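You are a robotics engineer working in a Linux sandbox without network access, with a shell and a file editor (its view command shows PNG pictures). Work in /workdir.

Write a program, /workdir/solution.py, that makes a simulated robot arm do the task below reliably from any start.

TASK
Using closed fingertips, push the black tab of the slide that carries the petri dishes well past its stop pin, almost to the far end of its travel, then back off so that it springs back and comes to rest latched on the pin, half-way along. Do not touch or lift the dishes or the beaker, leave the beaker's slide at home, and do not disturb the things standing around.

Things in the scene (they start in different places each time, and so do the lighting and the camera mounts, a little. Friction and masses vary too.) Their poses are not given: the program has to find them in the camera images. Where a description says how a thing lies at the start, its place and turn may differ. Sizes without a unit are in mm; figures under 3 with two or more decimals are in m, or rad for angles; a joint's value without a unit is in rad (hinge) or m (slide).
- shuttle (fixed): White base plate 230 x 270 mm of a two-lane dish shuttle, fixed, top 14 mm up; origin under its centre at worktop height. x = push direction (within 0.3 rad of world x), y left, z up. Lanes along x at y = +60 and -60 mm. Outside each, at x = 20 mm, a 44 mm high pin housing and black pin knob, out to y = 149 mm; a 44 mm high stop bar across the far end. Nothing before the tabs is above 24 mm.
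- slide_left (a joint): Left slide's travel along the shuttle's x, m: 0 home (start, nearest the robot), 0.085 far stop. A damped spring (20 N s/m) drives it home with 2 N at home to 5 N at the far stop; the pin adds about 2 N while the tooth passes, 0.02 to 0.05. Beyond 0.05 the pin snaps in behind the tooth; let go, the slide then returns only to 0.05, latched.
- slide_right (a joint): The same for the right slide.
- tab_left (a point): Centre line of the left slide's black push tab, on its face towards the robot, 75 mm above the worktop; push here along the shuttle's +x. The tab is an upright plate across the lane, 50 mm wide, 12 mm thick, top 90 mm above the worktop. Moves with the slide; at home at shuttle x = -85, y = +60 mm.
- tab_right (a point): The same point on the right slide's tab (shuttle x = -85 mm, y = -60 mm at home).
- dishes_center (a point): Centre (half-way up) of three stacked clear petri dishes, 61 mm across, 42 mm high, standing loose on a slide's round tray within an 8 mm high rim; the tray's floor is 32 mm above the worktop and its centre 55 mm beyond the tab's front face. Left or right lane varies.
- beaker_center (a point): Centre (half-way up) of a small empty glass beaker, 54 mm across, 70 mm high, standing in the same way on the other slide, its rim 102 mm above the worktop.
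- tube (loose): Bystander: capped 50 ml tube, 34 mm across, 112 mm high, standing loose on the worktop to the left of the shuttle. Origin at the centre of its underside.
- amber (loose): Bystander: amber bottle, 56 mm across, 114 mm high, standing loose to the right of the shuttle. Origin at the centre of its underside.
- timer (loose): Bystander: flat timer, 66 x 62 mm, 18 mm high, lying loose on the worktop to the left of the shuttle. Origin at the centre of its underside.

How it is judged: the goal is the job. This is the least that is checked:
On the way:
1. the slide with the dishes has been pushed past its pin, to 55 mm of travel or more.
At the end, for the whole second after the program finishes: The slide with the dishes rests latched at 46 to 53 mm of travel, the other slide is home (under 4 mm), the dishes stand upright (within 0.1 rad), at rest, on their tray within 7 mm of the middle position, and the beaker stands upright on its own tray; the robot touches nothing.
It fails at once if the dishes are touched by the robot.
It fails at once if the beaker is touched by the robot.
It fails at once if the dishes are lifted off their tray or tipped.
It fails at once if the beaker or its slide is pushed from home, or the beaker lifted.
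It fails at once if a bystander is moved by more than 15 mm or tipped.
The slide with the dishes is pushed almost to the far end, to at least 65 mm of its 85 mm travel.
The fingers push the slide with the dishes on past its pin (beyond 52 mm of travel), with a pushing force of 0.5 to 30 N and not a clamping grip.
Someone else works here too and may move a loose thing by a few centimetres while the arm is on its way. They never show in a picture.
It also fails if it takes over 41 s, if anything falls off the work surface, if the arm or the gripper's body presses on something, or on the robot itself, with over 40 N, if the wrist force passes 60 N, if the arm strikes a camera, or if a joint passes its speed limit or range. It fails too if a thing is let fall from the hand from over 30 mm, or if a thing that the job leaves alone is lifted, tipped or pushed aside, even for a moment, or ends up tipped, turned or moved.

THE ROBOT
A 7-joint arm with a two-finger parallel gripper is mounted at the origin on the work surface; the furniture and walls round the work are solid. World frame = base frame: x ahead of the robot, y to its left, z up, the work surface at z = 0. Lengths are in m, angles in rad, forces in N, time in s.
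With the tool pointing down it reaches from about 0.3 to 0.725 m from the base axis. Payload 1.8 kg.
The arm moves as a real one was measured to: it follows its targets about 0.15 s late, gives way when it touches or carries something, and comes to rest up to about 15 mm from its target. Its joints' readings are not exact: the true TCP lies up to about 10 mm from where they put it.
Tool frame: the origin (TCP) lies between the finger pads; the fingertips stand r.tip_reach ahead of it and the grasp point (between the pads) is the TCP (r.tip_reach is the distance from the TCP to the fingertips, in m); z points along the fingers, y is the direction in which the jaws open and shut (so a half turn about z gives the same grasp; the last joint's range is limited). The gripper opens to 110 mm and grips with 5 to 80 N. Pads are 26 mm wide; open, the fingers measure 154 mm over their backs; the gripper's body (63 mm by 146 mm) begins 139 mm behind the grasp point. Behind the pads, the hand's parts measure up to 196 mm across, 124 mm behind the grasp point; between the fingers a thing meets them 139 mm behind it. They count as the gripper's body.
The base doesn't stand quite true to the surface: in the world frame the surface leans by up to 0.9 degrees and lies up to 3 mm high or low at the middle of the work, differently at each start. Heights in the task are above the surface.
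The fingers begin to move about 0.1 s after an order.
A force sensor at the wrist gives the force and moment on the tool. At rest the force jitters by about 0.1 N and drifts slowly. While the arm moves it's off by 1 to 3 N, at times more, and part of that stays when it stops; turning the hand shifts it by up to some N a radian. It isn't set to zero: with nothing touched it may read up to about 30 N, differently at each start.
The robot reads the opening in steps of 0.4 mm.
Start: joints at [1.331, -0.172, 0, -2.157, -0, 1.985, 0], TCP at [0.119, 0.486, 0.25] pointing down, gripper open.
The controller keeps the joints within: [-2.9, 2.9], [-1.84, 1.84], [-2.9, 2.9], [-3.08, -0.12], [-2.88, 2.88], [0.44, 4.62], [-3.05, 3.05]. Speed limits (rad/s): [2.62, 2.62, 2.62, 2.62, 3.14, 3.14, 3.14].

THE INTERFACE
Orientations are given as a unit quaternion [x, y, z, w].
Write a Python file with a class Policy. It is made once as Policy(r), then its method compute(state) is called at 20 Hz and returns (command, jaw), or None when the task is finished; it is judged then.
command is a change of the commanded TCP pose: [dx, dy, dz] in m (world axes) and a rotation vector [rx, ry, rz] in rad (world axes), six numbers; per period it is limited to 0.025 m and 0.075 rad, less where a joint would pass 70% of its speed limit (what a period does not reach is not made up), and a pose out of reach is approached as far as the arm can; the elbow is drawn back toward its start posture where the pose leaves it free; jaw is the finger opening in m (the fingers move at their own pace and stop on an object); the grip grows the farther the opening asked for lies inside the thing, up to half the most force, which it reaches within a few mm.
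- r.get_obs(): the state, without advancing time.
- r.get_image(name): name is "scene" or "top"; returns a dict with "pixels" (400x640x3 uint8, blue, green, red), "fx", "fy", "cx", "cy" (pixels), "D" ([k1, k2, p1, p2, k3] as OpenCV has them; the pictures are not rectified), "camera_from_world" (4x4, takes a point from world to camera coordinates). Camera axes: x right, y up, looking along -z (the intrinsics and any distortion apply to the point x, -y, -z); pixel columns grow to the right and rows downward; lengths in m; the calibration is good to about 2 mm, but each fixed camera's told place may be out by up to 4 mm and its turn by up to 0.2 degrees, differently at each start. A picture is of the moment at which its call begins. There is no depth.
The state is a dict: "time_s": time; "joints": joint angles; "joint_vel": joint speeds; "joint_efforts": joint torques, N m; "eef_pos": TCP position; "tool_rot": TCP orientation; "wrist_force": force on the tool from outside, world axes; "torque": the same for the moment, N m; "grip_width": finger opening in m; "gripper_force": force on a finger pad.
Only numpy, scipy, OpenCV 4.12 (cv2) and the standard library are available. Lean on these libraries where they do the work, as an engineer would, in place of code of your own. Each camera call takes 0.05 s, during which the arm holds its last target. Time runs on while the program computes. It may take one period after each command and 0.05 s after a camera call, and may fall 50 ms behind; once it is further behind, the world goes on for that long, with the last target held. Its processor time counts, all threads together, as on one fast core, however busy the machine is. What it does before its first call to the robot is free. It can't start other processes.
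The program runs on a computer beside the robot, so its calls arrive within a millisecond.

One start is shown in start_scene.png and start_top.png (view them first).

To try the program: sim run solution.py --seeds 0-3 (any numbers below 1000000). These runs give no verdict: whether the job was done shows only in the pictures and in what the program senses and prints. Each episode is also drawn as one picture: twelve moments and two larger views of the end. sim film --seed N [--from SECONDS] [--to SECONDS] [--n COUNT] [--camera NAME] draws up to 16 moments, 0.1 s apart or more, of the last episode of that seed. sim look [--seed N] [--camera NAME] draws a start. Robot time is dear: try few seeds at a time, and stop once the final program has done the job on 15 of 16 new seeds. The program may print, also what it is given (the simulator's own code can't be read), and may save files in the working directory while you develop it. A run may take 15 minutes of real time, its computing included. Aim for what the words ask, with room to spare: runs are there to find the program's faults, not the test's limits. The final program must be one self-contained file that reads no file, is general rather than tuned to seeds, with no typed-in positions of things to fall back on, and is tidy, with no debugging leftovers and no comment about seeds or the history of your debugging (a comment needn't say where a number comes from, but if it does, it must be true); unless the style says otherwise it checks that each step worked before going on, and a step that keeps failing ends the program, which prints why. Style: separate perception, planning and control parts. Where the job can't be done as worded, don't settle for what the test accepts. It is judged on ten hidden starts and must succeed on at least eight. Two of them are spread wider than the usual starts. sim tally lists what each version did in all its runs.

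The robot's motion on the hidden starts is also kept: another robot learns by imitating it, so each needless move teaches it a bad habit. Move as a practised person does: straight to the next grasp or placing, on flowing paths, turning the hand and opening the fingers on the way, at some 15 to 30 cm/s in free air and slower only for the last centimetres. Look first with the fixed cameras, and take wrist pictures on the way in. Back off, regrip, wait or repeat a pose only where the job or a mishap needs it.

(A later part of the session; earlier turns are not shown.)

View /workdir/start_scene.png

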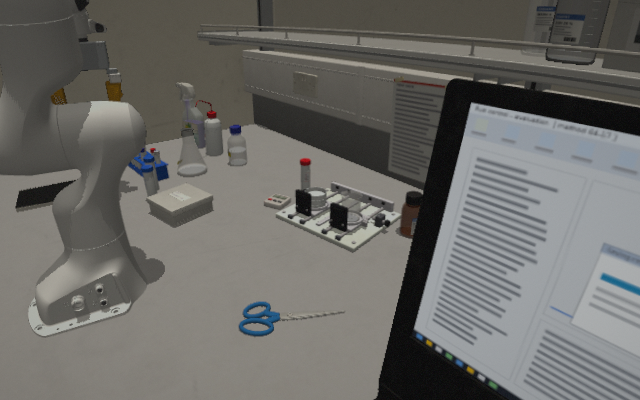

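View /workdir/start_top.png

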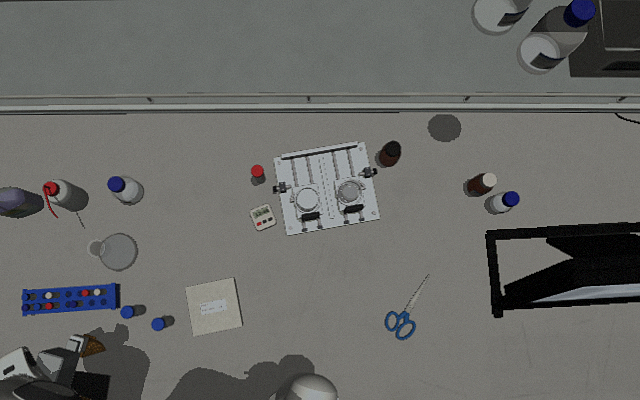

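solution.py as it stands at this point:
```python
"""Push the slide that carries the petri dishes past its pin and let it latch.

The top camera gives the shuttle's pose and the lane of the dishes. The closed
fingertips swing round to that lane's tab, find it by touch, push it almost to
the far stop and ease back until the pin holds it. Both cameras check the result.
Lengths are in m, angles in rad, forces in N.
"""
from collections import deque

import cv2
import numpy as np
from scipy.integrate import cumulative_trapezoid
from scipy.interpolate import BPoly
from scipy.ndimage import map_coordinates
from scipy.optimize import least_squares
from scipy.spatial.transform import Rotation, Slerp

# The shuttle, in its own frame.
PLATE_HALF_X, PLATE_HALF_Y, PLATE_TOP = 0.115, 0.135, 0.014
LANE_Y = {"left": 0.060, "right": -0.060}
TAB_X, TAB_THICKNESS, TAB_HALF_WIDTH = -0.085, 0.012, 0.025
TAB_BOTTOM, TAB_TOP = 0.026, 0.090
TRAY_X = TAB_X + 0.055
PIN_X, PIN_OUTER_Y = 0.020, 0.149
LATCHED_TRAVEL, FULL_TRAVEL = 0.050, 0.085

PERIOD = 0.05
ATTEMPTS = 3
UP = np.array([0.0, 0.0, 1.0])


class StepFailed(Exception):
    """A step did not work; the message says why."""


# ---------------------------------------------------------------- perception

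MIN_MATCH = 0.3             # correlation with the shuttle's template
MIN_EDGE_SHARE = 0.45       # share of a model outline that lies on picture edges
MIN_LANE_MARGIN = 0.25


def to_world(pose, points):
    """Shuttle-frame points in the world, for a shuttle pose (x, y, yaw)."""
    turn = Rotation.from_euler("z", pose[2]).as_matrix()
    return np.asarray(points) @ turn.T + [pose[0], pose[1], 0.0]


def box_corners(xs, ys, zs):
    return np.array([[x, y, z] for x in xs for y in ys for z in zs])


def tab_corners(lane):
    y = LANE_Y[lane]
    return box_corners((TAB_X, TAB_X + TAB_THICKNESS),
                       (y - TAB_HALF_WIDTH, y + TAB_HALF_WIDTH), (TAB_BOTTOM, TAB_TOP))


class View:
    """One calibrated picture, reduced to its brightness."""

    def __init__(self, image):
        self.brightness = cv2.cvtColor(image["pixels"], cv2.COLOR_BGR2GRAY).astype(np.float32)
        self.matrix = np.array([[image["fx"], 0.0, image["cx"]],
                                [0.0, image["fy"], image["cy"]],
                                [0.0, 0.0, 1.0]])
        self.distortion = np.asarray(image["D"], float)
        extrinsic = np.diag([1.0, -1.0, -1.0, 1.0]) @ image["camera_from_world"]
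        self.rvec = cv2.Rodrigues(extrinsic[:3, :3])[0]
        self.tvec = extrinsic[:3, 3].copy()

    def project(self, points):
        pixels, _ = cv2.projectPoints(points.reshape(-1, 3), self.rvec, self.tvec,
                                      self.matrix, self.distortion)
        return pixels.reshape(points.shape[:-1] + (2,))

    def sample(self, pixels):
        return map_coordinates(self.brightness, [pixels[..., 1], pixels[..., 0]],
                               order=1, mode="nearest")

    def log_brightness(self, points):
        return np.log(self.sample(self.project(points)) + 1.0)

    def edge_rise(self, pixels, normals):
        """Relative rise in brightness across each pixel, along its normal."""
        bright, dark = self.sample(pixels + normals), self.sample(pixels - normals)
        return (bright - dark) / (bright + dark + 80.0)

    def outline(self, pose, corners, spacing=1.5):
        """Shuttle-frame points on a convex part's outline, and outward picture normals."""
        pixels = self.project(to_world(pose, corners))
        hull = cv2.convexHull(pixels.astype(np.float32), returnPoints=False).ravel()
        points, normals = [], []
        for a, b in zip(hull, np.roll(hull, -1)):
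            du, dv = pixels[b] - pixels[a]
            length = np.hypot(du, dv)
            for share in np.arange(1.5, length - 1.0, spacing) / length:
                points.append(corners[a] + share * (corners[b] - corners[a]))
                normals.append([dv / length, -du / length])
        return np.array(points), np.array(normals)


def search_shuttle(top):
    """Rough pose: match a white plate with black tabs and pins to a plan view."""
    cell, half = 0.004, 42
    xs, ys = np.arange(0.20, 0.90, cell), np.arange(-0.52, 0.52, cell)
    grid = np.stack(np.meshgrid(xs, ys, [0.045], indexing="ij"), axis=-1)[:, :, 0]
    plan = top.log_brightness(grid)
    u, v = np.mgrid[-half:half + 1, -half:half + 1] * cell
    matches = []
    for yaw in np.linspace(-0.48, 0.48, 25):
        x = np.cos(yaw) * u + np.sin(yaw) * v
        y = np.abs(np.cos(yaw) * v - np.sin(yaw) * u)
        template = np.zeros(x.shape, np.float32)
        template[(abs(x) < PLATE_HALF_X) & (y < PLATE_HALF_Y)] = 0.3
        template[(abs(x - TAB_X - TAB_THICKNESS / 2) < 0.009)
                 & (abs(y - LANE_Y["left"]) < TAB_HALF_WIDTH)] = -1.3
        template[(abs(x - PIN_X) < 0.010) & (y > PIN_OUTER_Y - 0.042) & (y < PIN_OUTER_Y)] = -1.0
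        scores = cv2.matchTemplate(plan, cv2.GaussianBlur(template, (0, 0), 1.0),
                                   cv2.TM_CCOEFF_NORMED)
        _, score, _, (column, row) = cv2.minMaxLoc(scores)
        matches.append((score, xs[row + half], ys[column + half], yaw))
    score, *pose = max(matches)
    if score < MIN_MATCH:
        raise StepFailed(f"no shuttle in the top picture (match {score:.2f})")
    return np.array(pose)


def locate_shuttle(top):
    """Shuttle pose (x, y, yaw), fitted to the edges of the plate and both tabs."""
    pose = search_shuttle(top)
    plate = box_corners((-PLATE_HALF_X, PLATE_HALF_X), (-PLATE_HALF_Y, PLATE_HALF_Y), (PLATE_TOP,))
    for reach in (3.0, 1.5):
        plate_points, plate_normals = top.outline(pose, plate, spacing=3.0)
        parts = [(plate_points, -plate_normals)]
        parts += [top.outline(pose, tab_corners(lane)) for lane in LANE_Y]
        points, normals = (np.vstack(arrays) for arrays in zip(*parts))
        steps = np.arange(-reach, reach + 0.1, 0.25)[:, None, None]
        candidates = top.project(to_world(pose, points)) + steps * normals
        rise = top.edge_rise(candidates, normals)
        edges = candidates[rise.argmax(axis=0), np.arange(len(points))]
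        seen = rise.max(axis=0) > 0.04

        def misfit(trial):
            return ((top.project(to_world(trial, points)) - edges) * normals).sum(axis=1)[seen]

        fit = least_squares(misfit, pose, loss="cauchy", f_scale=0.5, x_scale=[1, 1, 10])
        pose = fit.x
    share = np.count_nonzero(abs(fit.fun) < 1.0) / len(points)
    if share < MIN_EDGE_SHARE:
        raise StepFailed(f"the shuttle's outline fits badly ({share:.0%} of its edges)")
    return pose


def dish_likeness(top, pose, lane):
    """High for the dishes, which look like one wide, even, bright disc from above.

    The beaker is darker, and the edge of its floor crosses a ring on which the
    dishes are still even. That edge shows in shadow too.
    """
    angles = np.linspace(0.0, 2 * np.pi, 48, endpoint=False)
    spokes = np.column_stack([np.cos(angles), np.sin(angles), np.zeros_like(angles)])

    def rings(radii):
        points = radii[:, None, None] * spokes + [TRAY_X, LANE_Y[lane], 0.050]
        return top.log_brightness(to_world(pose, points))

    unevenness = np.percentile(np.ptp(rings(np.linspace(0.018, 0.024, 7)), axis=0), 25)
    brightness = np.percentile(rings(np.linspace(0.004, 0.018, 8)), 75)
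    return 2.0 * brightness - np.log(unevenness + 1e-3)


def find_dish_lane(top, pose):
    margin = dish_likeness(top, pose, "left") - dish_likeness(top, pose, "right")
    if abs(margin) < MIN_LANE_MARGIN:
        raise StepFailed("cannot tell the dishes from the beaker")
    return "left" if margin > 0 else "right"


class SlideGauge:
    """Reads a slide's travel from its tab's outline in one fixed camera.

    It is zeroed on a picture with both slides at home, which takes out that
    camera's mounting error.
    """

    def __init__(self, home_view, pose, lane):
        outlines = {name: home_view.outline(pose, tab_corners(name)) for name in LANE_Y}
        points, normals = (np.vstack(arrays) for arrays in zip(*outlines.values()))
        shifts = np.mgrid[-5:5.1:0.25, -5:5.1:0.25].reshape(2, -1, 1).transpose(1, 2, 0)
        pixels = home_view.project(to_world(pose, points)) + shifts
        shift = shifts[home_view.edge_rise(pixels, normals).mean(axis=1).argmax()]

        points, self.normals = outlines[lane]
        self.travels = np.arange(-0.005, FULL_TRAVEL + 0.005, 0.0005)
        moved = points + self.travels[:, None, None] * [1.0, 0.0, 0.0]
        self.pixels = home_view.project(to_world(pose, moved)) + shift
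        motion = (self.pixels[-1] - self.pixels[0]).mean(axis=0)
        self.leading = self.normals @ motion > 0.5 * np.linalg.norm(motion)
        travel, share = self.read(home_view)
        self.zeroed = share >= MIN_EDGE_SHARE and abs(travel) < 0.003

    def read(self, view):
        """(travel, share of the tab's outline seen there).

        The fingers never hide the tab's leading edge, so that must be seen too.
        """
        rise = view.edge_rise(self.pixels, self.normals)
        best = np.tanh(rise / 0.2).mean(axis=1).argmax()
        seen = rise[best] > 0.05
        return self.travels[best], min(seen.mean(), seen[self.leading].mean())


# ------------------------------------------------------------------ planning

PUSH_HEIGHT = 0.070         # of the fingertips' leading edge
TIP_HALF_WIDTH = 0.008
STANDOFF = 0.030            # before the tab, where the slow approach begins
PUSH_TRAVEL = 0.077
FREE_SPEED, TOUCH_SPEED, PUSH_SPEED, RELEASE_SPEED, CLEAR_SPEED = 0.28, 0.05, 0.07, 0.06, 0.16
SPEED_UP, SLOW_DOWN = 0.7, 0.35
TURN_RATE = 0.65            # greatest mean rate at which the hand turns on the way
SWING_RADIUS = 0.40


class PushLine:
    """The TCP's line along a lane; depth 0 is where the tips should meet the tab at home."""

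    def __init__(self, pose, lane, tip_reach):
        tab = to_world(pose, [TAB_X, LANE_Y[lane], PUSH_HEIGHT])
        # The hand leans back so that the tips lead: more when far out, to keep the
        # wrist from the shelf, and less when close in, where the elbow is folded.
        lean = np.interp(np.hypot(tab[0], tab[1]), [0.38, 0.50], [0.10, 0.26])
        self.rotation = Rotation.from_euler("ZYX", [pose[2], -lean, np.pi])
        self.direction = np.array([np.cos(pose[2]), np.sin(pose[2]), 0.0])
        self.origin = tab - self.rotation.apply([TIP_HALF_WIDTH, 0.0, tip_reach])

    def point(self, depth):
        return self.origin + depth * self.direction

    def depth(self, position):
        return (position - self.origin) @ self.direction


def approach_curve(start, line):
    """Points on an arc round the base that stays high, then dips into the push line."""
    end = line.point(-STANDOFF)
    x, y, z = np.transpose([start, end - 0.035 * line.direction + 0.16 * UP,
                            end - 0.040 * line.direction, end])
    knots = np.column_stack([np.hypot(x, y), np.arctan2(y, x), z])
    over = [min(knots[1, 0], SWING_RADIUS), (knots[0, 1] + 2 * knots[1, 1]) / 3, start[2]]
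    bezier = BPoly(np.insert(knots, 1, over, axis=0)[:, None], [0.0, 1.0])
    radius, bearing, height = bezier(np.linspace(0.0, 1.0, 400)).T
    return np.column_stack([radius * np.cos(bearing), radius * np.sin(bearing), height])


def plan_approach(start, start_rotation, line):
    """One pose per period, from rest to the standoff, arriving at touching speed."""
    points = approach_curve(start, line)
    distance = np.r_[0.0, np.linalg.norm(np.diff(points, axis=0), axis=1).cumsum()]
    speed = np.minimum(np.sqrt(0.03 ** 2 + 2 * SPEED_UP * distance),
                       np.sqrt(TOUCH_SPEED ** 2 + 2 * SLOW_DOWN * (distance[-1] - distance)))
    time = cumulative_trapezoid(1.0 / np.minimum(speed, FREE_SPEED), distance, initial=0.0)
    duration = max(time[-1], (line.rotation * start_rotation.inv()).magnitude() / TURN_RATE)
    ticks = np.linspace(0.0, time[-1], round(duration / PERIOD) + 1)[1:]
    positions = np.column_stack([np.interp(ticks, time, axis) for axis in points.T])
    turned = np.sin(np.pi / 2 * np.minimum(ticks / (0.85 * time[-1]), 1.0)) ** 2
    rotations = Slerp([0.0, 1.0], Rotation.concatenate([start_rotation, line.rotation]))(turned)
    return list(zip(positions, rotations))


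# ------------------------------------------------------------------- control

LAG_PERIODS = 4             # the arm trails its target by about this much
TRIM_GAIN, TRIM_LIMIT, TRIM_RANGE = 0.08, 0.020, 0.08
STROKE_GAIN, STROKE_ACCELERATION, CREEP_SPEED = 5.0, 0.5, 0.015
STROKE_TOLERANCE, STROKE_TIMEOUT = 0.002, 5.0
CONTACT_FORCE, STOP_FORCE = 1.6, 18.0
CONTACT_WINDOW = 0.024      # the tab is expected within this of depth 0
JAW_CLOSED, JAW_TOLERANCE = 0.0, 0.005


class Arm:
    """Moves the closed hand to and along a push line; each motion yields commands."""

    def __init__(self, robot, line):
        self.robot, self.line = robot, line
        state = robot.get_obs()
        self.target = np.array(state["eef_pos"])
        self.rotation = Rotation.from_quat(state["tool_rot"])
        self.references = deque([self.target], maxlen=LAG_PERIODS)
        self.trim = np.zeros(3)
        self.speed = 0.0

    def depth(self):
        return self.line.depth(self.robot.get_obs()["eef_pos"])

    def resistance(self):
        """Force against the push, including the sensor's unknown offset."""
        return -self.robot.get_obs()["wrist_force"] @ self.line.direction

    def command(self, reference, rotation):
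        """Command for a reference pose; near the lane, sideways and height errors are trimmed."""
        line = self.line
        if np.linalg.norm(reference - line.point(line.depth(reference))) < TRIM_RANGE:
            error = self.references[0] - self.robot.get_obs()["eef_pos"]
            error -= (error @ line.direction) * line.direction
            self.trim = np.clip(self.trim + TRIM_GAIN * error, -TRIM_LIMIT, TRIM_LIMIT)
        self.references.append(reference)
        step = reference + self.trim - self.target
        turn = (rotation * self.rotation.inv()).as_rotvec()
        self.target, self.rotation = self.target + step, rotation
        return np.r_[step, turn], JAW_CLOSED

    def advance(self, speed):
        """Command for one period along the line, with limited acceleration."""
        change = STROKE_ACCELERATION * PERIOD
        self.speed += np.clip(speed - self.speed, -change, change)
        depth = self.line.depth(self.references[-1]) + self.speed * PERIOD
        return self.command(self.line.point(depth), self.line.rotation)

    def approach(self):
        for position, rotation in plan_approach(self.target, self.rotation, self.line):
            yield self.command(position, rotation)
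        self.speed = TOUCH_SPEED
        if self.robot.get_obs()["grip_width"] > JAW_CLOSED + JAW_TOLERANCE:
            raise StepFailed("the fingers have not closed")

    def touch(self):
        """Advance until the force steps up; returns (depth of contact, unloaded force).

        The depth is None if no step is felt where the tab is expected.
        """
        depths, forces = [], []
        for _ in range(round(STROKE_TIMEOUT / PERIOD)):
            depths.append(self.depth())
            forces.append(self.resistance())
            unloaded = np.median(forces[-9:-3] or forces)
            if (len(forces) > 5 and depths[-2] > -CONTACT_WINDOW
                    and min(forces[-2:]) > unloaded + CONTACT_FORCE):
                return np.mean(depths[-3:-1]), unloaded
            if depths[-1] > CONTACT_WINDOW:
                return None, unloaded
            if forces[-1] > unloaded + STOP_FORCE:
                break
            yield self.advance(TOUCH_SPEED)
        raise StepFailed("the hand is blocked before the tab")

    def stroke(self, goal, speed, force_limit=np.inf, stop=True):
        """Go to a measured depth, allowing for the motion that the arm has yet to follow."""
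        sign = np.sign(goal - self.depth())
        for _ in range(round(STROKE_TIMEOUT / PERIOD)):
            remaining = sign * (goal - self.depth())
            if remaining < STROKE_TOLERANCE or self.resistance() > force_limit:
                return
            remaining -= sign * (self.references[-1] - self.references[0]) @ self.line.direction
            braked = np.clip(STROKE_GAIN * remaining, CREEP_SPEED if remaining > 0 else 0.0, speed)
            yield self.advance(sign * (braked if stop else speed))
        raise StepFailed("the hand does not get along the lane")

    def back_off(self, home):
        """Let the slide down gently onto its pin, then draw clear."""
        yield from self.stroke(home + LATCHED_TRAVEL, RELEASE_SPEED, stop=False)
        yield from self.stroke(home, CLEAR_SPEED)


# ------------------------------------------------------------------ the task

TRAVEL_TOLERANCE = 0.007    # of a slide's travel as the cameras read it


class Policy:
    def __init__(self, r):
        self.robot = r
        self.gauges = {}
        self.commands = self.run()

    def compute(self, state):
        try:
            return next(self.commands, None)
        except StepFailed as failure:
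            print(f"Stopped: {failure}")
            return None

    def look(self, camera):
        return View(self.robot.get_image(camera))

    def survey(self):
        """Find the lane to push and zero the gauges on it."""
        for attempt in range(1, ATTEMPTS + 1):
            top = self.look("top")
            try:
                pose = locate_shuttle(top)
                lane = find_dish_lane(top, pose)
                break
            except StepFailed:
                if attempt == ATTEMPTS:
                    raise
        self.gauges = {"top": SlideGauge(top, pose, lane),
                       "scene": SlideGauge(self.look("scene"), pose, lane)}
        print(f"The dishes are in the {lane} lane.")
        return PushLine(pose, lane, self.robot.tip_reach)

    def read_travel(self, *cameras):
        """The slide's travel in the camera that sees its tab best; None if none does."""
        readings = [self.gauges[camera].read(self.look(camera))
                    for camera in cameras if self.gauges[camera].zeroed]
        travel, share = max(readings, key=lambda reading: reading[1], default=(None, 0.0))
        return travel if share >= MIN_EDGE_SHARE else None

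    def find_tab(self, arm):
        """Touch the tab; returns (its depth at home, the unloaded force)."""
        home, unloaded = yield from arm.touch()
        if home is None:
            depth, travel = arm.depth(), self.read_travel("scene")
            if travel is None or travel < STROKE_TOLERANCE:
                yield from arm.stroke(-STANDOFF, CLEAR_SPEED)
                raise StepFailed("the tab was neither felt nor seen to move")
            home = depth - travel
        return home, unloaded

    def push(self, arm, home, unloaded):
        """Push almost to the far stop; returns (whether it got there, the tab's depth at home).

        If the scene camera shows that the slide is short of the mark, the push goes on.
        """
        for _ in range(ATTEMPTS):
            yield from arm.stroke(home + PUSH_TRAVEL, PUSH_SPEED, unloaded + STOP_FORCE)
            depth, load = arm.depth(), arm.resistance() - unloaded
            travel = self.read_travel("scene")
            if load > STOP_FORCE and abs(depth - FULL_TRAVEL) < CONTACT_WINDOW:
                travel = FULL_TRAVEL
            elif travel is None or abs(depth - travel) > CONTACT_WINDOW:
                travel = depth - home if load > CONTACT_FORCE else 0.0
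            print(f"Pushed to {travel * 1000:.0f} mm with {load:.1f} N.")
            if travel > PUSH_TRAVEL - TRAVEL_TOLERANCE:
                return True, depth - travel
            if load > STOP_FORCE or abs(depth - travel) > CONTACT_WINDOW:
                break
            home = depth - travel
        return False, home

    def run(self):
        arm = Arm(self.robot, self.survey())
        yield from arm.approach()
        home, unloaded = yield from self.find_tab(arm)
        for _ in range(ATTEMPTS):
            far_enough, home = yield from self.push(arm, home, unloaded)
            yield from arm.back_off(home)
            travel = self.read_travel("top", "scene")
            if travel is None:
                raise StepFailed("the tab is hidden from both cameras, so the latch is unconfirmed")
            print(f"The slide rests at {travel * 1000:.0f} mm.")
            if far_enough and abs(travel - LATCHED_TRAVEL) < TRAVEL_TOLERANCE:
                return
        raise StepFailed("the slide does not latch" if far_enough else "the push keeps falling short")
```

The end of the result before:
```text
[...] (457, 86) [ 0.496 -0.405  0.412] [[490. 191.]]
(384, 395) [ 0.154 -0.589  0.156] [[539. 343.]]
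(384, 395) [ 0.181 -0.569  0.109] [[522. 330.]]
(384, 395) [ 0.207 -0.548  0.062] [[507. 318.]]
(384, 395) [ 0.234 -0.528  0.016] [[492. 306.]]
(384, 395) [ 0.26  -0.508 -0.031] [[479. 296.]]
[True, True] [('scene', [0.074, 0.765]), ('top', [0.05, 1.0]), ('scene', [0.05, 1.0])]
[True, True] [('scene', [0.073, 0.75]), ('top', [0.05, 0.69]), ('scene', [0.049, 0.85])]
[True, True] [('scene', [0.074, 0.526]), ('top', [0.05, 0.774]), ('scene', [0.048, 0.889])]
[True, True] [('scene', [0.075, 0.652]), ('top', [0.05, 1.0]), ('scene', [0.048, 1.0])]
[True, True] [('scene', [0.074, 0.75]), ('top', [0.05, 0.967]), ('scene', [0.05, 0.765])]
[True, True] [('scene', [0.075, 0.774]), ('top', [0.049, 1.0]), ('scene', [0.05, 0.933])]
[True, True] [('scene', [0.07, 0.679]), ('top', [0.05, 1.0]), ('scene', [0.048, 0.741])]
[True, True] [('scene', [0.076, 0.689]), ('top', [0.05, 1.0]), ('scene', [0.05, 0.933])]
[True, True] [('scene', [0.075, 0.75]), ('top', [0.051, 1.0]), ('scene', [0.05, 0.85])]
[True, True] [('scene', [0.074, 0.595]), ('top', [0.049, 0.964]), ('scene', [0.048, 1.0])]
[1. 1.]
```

```bash
cd /workdir; cat solution.py - > f1.py <<'E'
_t=Arm.touch
def touch(s):
    h,u=yield from _t(s);return h-.018,u
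Arm.touch=touch
E
cat solution.py - > f2.py <<'E'
def touch(s):
    u=s.resistance()
    while s.depth()<CONTACT_WINDOW: yield s.advance(TOUCH_SPEED)
    return None,u
Arm.touch=touch
_p=Policy.push;n=[0]
def push(s,arm,home,u):
    n[0]+=1
    if n[0]==1:
        yield from arm.stroke(home+.03,PUSH_SPEED);return False,home
    return (yield from _p(s,arm,home,u))
Policy.push=push
E
sim run f1.py --seeds 12; sim run f2.py --seeds 13; sed -n '/^class SlideGauge/,/^# ---/p;/the task$/,$p' solution.py
```

```text
seed 12: ran (8.27 s, 0.22 s of it while the program computed)
  peaks (forces smoothed over 0.04 s; joint_speed as a share of its limit): {'wrist_N': 11.63, 'joint_speed': 0.25}
  printed:
    The dishes are in the right lane.
    Pushed to 58 mm with 4.4 N.
    Pushed to 76 mm with 5.3 N.
    The slide rests at 50 mm.
seed 12 drawn, picture: /workdir/pics/film_43_12.png
1 run
seed 13: ran (10.56 s, 0.21 s of it while the program computed)
  peaks (forces smoothed over 0.04 s; joint_speed as a share of its limit): {'wrist_N': 9.99, 'joint_speed': 0.25}
  printed:
    The dishes are in the right lane.
    The slide rests at 49 mm.
    Pushed to 77 mm with 5.1 N.
    The slide rests at 49 mm.
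seed 13 drawn, picture: /workdir/pics/film_44_13.png
1 run
class SlideGauge:
    """Reads a slide's travel from its tab's outline in one fixed camera.

    It is zeroed on a picture with both slides at home, which takes out that
    camera's mounting error.
    """

    def __init__(self, home_view, pose, lane):
        outlines = {name: home_view.outline(pose, tab_corners(name)) for name in LANE_Y}
        points, normals = (np.vstack(arrays) for arrays in zip(*outlines.values()))
        shifts = np.mgrid[-5:5.1:0.25, -5:5.1:0.25].reshape(2, -1, 1).transpose(1, 2, 0)
        pixels = home_view.project(to_world(pose, points)) + shifts
        shift = shifts[home_view.edge_rise(pixels, normals).mean(axis=1).argmax()]

        points, self.normals = outlines[lane]
        self.travels = np.arange(-0.005, FULL_TRAVEL + 0.005, 0.0005)
        moved = points + self.travels[:, None, None] * [1.0, 0.0, 0.0]
        self.pixels = home_view.project(to_world(pose, moved)) + shift
        motion = (self.pixels[-1] - self.pixels[0]).mean(axis=0)
        self.leading = self.normals @ motion > 0.5 * np.linalg.norm(motion)
        travel, share = self.read(home_view)
        self.zeroed = share >= MIN_EDGE_SHARE and abs(travel) < 0.003

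    def read(self, view):
        """(travel, share of the tab's outline seen there).

        The fingers never hide the tab's leading edge, so that must be seen too.
        """
        rise = view.edge_rise(self.pixels, self.normals)
        best = np.tanh(rise / 0.2).mean(axis=1).argmax()
        seen = rise[best] > 0.05
        return self.travels[best], min(seen.mean(), seen[self.leading].mean())


# ------------------------------------------------------------------ planning
# ------------------------------------------------------------------ the task

TRAVEL_TOLERANCE = 0.007    # of a slide's travel as the cameras read it


class Policy:
    def __init__(self, r):
        self.robot = r
        self.gauges = {}
        self.commands = self.run()

    def compute(self, state):
        try:
            return next(self.commands, None)
        except StepFailed as failure:
            print(f"Stopped: {failure}")
            return None

    def look(self, camera):
        return View(self.robot.get_image(camera))

    def survey(self):
        """Find the lane to push and zero the gauges on it."""
        for attempt in range(1, ATTEMPTS + 1):
            top = self.look("top")
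            try:
                pose = locate_shuttle(top)
                lane = find_dish_lane(top, pose)
                break
            except StepFailed:
                if attempt == ATTEMPTS:
                    raise
        self.gauges = {"top": SlideGauge(top, pose, lane),
                       "scene": SlideGauge(self.look("scene"), pose, lane)}
        print(f"The dishes are in the {lane} lane.")
        return PushLine(pose, lane, self.robot.tip_reach)

    def read_travel(self, *cameras):
        """The slide's travel in the camera that sees its tab best; None if none does."""
        readings = [self.gauges[camera].read(self.look(camera))
                    for camera in cameras if self.gauges[camera].zeroed]
        travel, share = max(readings, key=lambda reading: reading[1], default=(None, 0.0))
        return travel if share >= MIN_EDGE_SHARE else None

    def find_tab(self, arm):
        """Touch the tab; returns (its depth at home, the unloaded force)."""
        home, unloaded = yield from arm.touch()
        if home is None:
            depth, travel = arm.depth(), self.read_travel("scene")
            if travel is None or travel < STROKE_TOLERANCE:
                yield from arm.stroke(-STANDOFF, CLEAR_SPEED)
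                raise StepFailed("the tab was neither felt nor seen to move")
            home = depth - travel
        return home, unloaded

    def push(self, arm, home, unloaded):
        """Push almost to the far stop; returns (whether it got there, the tab's depth at home).

        If the scene camera shows that the slide is short of the mark, the push goes on.
        """
        for _ in range(ATTEMPTS):
            yield from arm.stroke(home + PUSH_TRAVEL, PUSH_SPEED, unloaded + STOP_FORCE)
            depth, load = arm.depth(), arm.resistance() - unloaded
            travel = self.read_travel("scene")
            if load > STOP_FORCE and abs(depth - FULL_TRAVEL) < CONTACT_WINDOW:
                travel = FULL_TRAVEL
            elif travel is None or abs(depth - travel) > CONTACT_WINDOW:
                travel = depth - home if load > CONTACT_FORCE else 0.0
            print(f"Pushed to {travel * 1000:.0f} mm with {load:.1f} N.")
            if travel > PUSH_TRAVEL - TRAVEL_TOLERANCE:
                return True, depth - travel
            if load > STOP_FORCE or abs(depth - travel) > CONTACT_WINDOW:
                break
            home = depth - travel
        return False, home

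    def run(self):
        arm = Arm(self.robot, self.survey())
        yield from arm.approach()
        home, unloaded = yield from self.find_tab(arm)
        for _ in range(ATTEMPTS):
            far_enough, home = yield from self.push(arm, home, unloaded)
            yield from arm.back_off(home)
            travel = self.read_travel("top", "scene")
            if travel is None:
                raise StepFailed("the tab is hidden from both cameras, so the latch is unconfirmed")
            print(f"The slide rests at {travel * 1000:.0f} mm.")
            if far_enough and abs(travel - LATCHED_TRAVEL) < TRAVEL_TOLERANCE:
                return
        raise StepFailed("the slide does not latch" if far_enough else "the push keeps falling short")
```

```bash
cd /workdir; python - <<'E'
s=open('solution.py').read()
s=s.replace('''        yield from self.stroke(home + LATCHED_TRAVEL, RELEASE_SPEED, stop=False)
''','''        if self.depth() > home + LATCHED_TRAVEL:
            yield from self.stroke(home + LATCHED_TRAVEL, RELEASE_SPEED, stop=False)
''')
open('solution.py','w').write(s)
f=open('f2.py').read();open('f2.py','w').write(s+f[f.index('\ndef touch(s):'):])
E
sim run f2.py --seeds 13; sim run solution.py --seeds 5000-5015
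```

```text
seed 13: ran (9.74 s, 0.09 s of it while the program computed)
  peaks (forces smoothed over 0.04 s; joint_speed as a share of its limit): {'wrist_N': 10.96, 'joint_speed': 0.25}
  printed:
    The dishes are in the right lane.
    The slide rests at 1 mm.
    Pushed to 76 mm with 5.2 N.
    The slide rests at 50 mm.
seed 13 drawn, picture: /workdir/pics/film_45_13.png
1 run
seed 5000: ran (8.16 s, 0.26 s of it while the program computed)
  peaks (forces smoothed over 0.04 s; joint_speed as a share of its limit): {'wrist_N': 11.52, 'joint_speed': 0.24}
  printed:
    The dishes are in the left lane.
    Pushed to 75 mm with 5.1 N.
    The slide rests at 50 mm.
seed 5001: ran (8.05 s, 0.35 s of it while the program computed)
  peaks (forces smoothed over 0.04 s; joint_speed as a share of its limit): {'wrist_N': 12.0, 'joint_speed': 0.25}
  printed:
    The dishes are in the right lane.
    Pushed to 73 mm with 5.5 N.
    The slide rests at 49 mm.
seed 5002: ran (7.94 s, 0.29 s of it while the program computed)
  peaks (forces smoothed over 0.04 s; joint_speed as a share of its limit): {'wrist_N': 11.81, 'joint_speed': 0.25}
  printed:
    The dishes are in the left lane.
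    Pushed to 76 mm with 5.4 N.
    The slide rests at 50 mm.
seed 5003: ran (8.67 s, 0.47 s of it while the program computed)
  peaks (forces smoothed over 0.04 s; joint_speed as a share of its limit): {'wrist_N': 11.45, 'joint_speed': 0.23}
  printed:
    The dishes are in the right lane.
    Pushed to 74 mm with 4.7 N.
    The slide rests at 50 mm.
seed 5004: ran (8.89 s, 0.39 s of it while the program computed)
  peaks (forces smoothed over 0.04 s; joint_speed as a share of its limit): {'wrist_N': 11.43, 'joint_speed': 0.24}
  printed:
    The dishes are in the right lane.
    Pushed to 75 mm with 5.3 N.
    The slide rests at 49 mm.
seed 5005: ran (8.62 s, 0.28 s of it while the program computed)
  peaks (forces smoothed over 0.04 s; joint_speed as a share of its limit): {'wrist_N': 11.74, 'joint_speed': 0.24}
  printed:
    The dishes are in the right lane.
    Pushed to 75 mm with 5.0 N.
    The slide rests at 50 mm.
seed 5006: ran (8.11 s, 0.21 s of it while the program computed)
  peaks (forces smoothed over 0.04 s; joint_speed as a share of its limit): {'wrist_N': 11.23, 'joint_speed': 0.25}
  printed:
    The dishes are in the right lane.
    Pushed to 75 mm with 5.2 N.
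    The slide rests at 49 mm.
seed 5007: ran (8.58 s, 0.08 s of it while the program computed)
  peaks (forces smoothed over 0.04 s; joint_speed as a share of its limit): {'wrist_N': 12.1, 'joint_speed': 0.23}
  printed:
    The dishes are in the left lane.
    Pushed to 73 mm with 5.0 N.
    The slide rests at 50 mm.
seed 5008: ran (7.86 s, 0.06 s of it while the program computed)
  peaks (forces smoothed over 0.04 s; joint_speed as a share of its limit): {'wrist_N': 11.41, 'joint_speed': 0.25}
  printed:
    The dishes are in the left lane.
    Pushed to 76 mm with 5.6 N.
    The slide rests at 49 mm.
seed 5009: ran (7.91 s, 0.06 s of it while the program computed)
  peaks (forces smoothed over 0.04 s; joint_speed as a share of its limit): {'wrist_N': 11.63, 'joint_speed': 0.24}
  printed:
    The dishes are in the left lane.
    Pushed to 77 mm with 5.0 N.
    The slide rests at 50 mm.
seed 5010: ran (8.35 s)
  peaks (forces smoothed over 0.04 s; joint_speed as a share of its limit): {'wrist_N': 11.33, 'joint_speed': 0.24}
  printed:
    The dishes are in the left lane.
    Pushed to 75 mm with 5.1 N.
    The slide rests at 50 mm.
seed 5011: ran (8.25 s, 0.05 s of it while the program computed)
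  peaks (forces smoothed over 0.04 s; joint_speed as a share of its limit): {'wrist_N': 11.98, 'joint_speed': 0.24}
  printed:
    The dishes are in the right lane.
    Pushed to 74 mm with 5.4 N.
    The slide rests at 50 mm.
seed 5012: ran (7.25 s)
  peaks (forces smoothed over 0.04 s; joint_speed as a share of its limit): {'wrist_N': 11.42, 'joint_speed': 0.26}
  printed:
    The dishes are in the left lane.
    Pushed to 73 mm with 4.9 N.
    The slide rests at 50 mm.
seed 5013: ran (7.7 s)
  peaks (forces smoothed over 0.04 s; joint_speed as a share of its limit): {'wrist_N': 11.76, 'joint_speed': 0.24}
  printed:
    The dishes are in the left lane.
    Pushed to 75 mm with 5.0 N.
    The slide rests at 49 mm.
seed 5014: ran (8.35 s, 0.5 s of it while the program computed)
  peaks (forces smoothed over 0.04 s; joint_speed as a share of its limit): {'wrist_N': 10.8, 'joint_speed': 0.25}
  printed:
    The dishes are in the left lane.
    Pushed to 73 mm with 4.9 N.
    The slide rests at 50 mm.
seed 5015: ran (8.2 s)
  peaks (forces smoothed over 0.04 s; joint_speed as a share of its limit): {'wrist_N': 12.48, 'joint_speed': 0.24}
  printed:
    The dishes are in the right lane.
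    Pushed to 75 mm with 5.4 N.
    The slide rests at 49 mm.
seed 5000 drawn, picture: /workdir/pics/film_61_5000.png
seed 5001 drawn, picture: /workdir/pics/film_61_5001.png
seed 5002 drawn, picture: /workdir/pics/film_61_5002.png
seed 5003 drawn, picture: /workdir/pics/film_61_5003.png
seed 5004 drawn, picture: /workdir/pics/film_61_5004.png
seed 5005 drawn, picture: /workdir/pics/film_61_5005.png
seed 5006 drawn, picture: /workdir/pics/film_61_5006.png
seed 5007 drawn, picture: /workdir/pics/film_61_5007.png
seed 5008 drawn, picture: /workdir/pics/film_61_5008.png
seed 5009 drawn, picture: /workdir/pics/film_61_5009.png
seed 5010 drawn, picture: /workdir/pics/film_61_5010.png
seed 5011 drawn, picture: /workdir/pics/film_61_5011.png
seed 5012 drawn, picture: /workdir/pics/film_61_5012.png
seed 5013 drawn, picture: /workdir/pics/film_61_5013.png
seed 5014 drawn, picture: /workdir/pics/film_61_5014.png
seed 5015 drawn, picture: /workdir/pics/film_61_5015.png
16 run
```

```bash
cd /workdir; python - <<'E'
import cv2,numpy as np
a=[];b=[]
for s in range(5000,5016):
    im=cv2.imread(f'pics/film_61_{s}.png')
    t=cv2.resize(im[815:985,140:440],None,fx=1.6,fy=1.6,interpolation=cv2.INTER_CUBIC);cv2.putText(t,str(s),(5,20),0,.6,(0,0,255),2)
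    u=cv2.resize(im[825:975,760:1000],None,fx=2,fy=2,interpolation=cv2.INTER_CUBIC);cv2.putText(u,str(s),(5,20),0,.6,(0,0,255),2)
    a.append(t);b.append(u)
for n,x in(('z0',a),('z1',b)):cv2.imwrite(n+'.png',np.vstack([np.hstack(x[i:i+4]) for i in range(0,16,4)]))
E
sim tally; grep -n "seed\|open(" solution.py; awk 'length>100' solution.py
```

View /workdir/z0.png

View /workdir/z1.png

```text
version 1, cap.py: 2 runs, on seeds 0-1; peak wrist force 0 N, highest fall 0 mm, largest shift of a thing to be left alone 0 mm
version 2, cap.py: 28 runs, on seeds 2-23,1022,1046,1065,1104,1127,1145; peak wrist force 0 N, highest fall 0 mm, largest shift of a thing to be left alone 0 mm
version 3, exp.py: 2 runs, on seeds 3-4; peak wrist force 12 N, highest fall 0 mm, largest shift of a thing to be left alone 0 mm
version 4, dev.py: 4 runs, on seeds 8-11; peak wrist force 11 N, highest fall 0 mm, largest shift of a thing to be left alone 0 mm
version 5, dev.py: 6 runs, on seeds 1001,1022,1036,1103,1111,1139; peak wrist force 13 N, highest fall 0 mm, largest shift of a thing to be left alone 0 mm
version 6, f1.py: 1 runs, on seeds 12; peak wrist force 12 N, highest fall 0 mm, largest shift of a thing to be left alone 0 mm
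version 7, f2.py: 1 runs, on seeds 13; peak wrist force 10 N, highest fall 0 mm, largest shift of a thing to be left alone 0 mm
version 8, f2.py: 1 runs, on seeds 13; peak wrist force 11 N, highest fall 0 mm, largest shift of a thing to be left alone 0 mm
version 9, solution.py as it stands: 16 runs, on seeds 5000-5015; peak wrist force 12 N, highest fall 0 mm, largest shift of a thing to be left alone 0 mm
        raise StepFailed("the slide does not latch" if far_enough else "the push keeps falling short")
```

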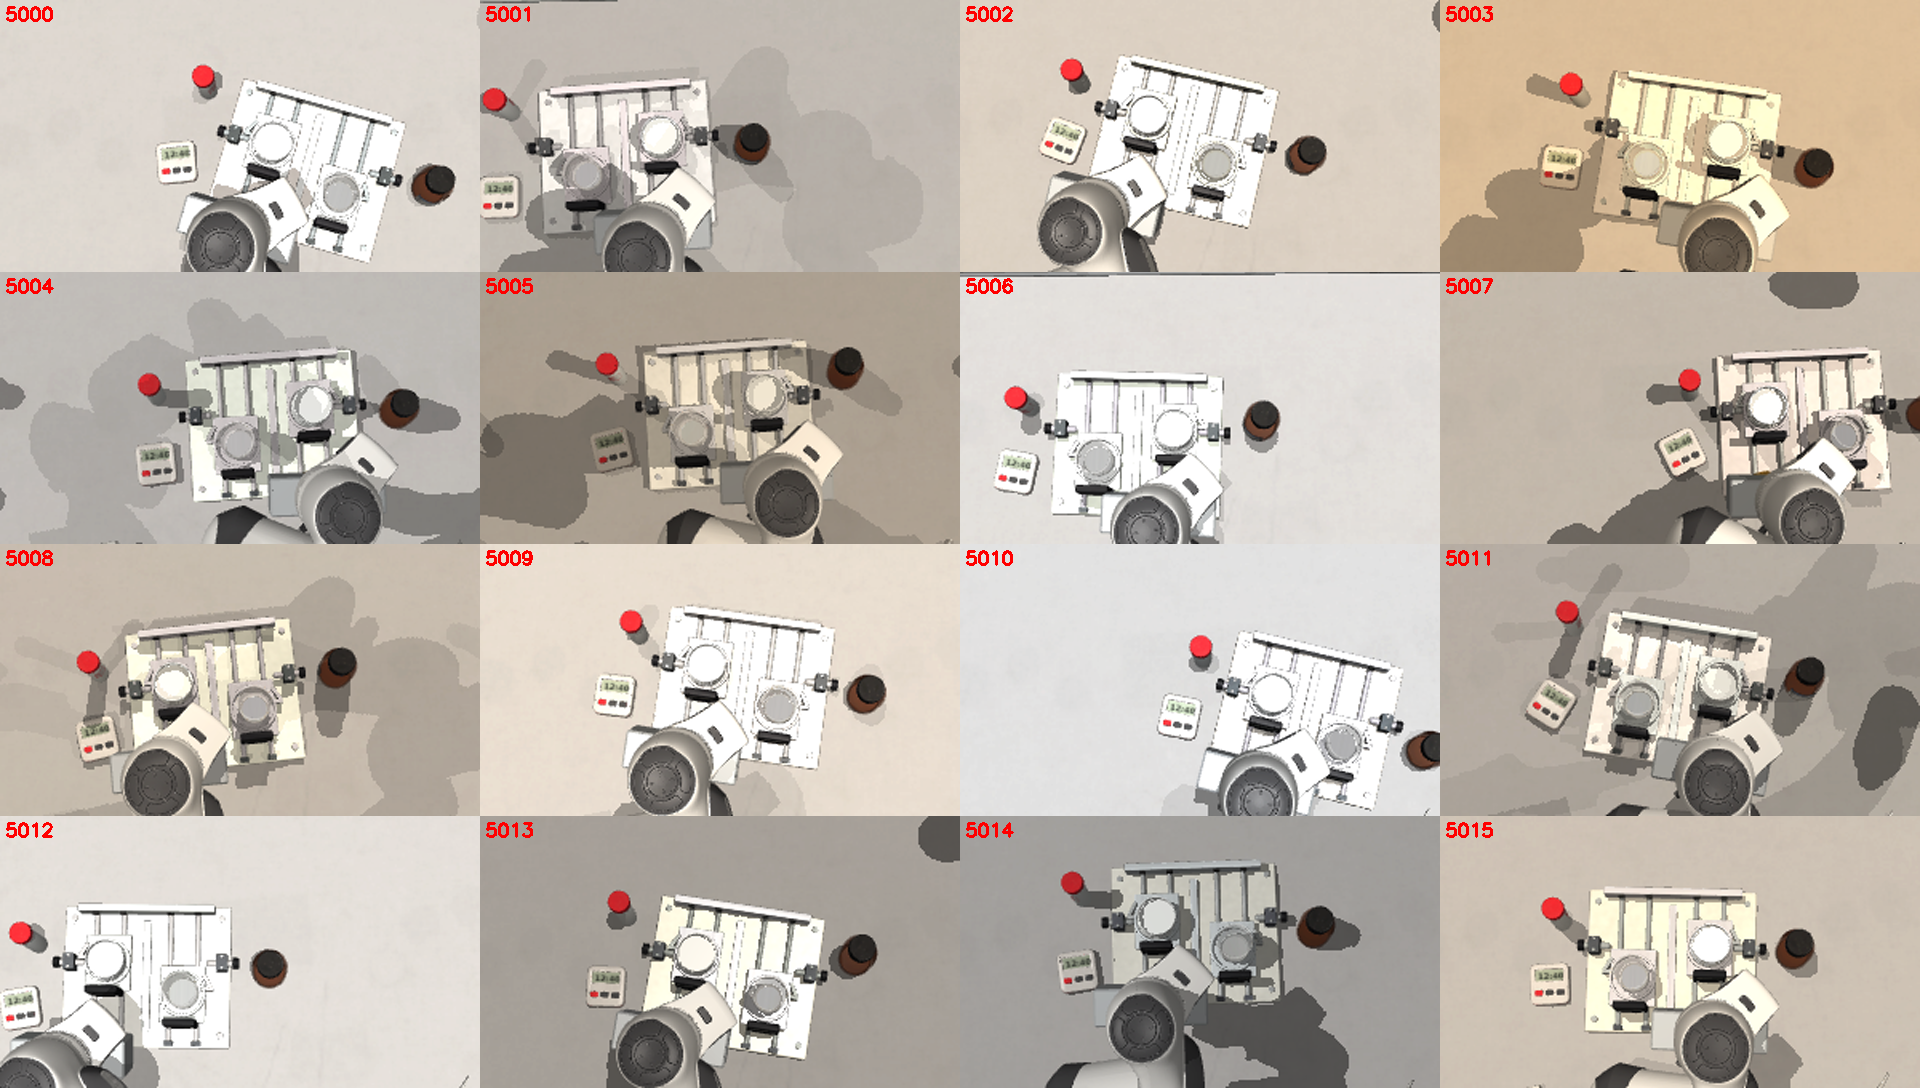

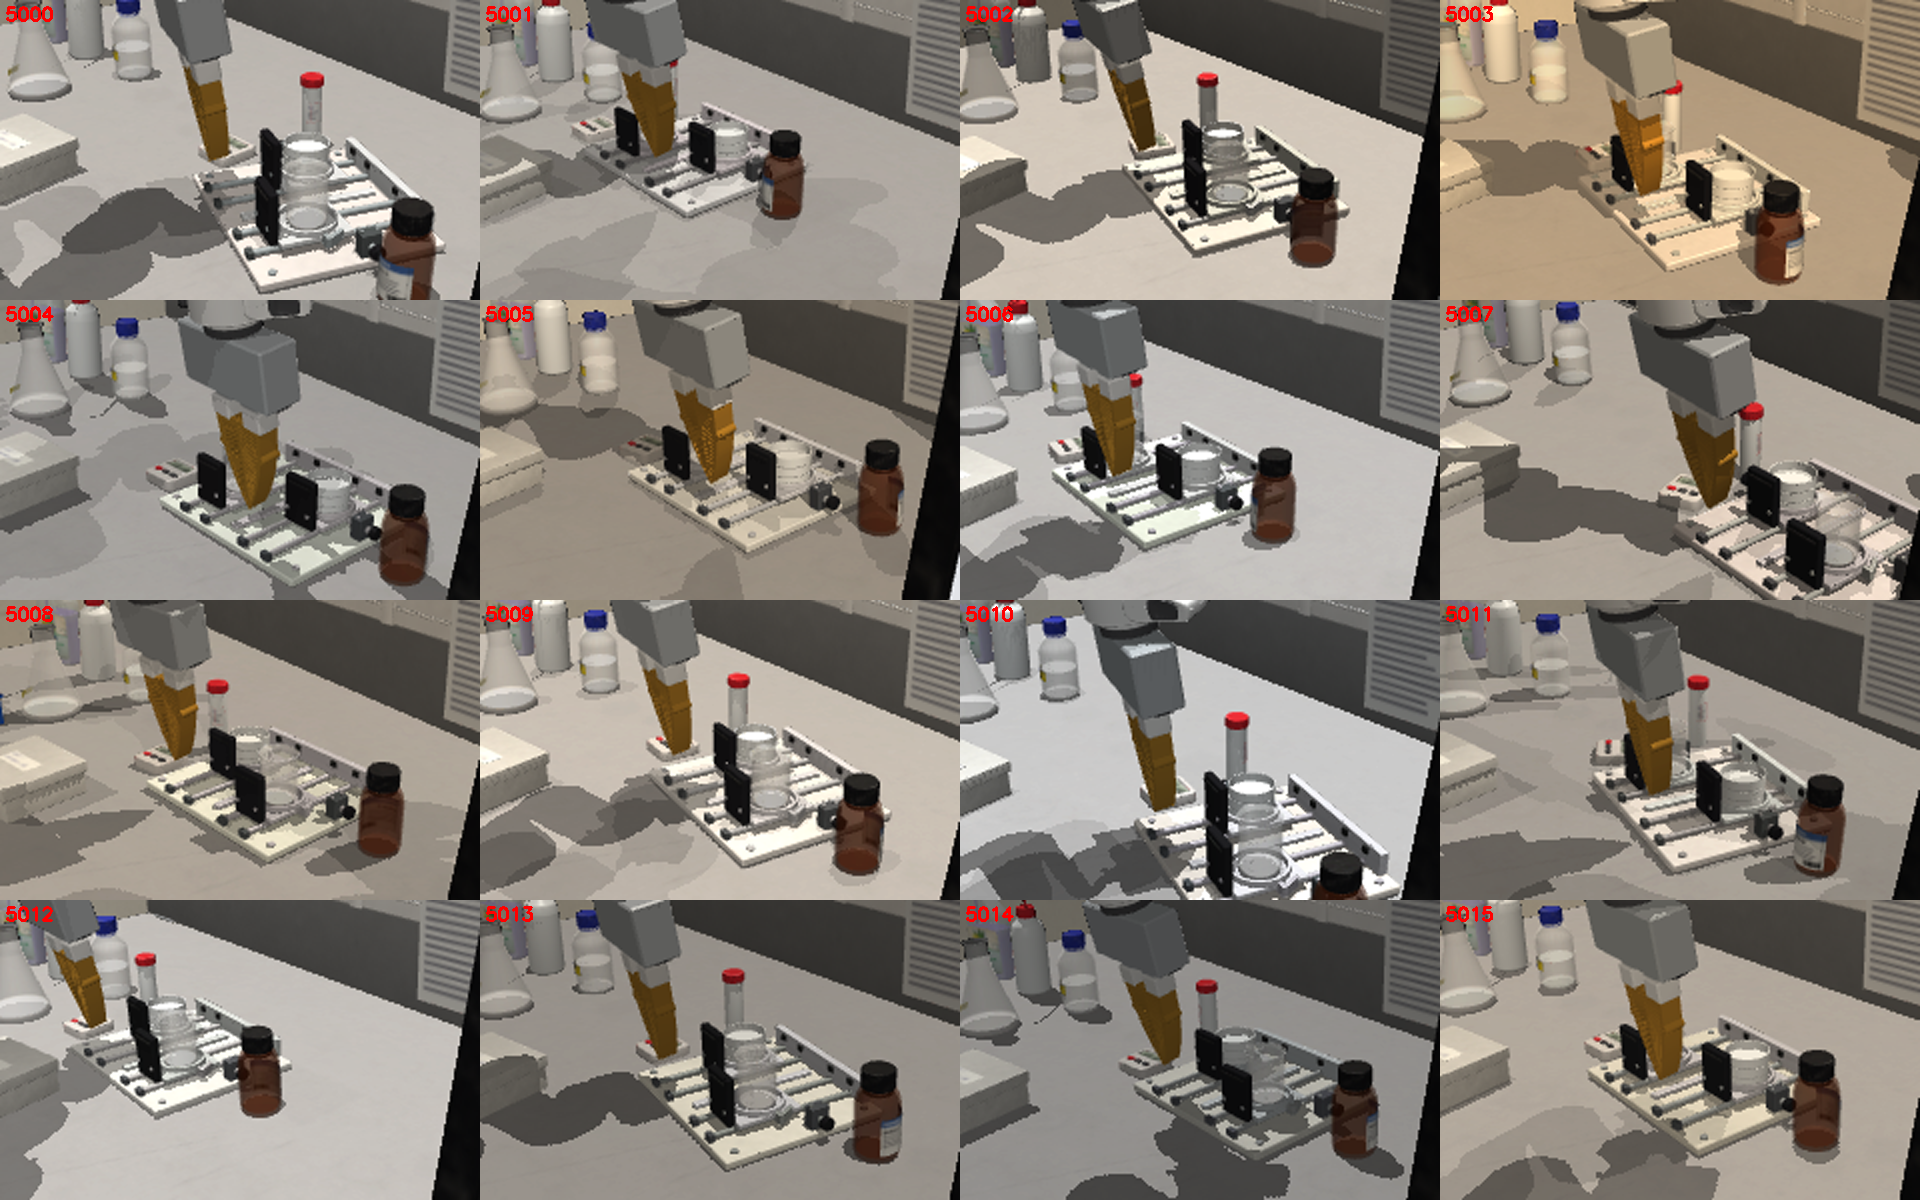

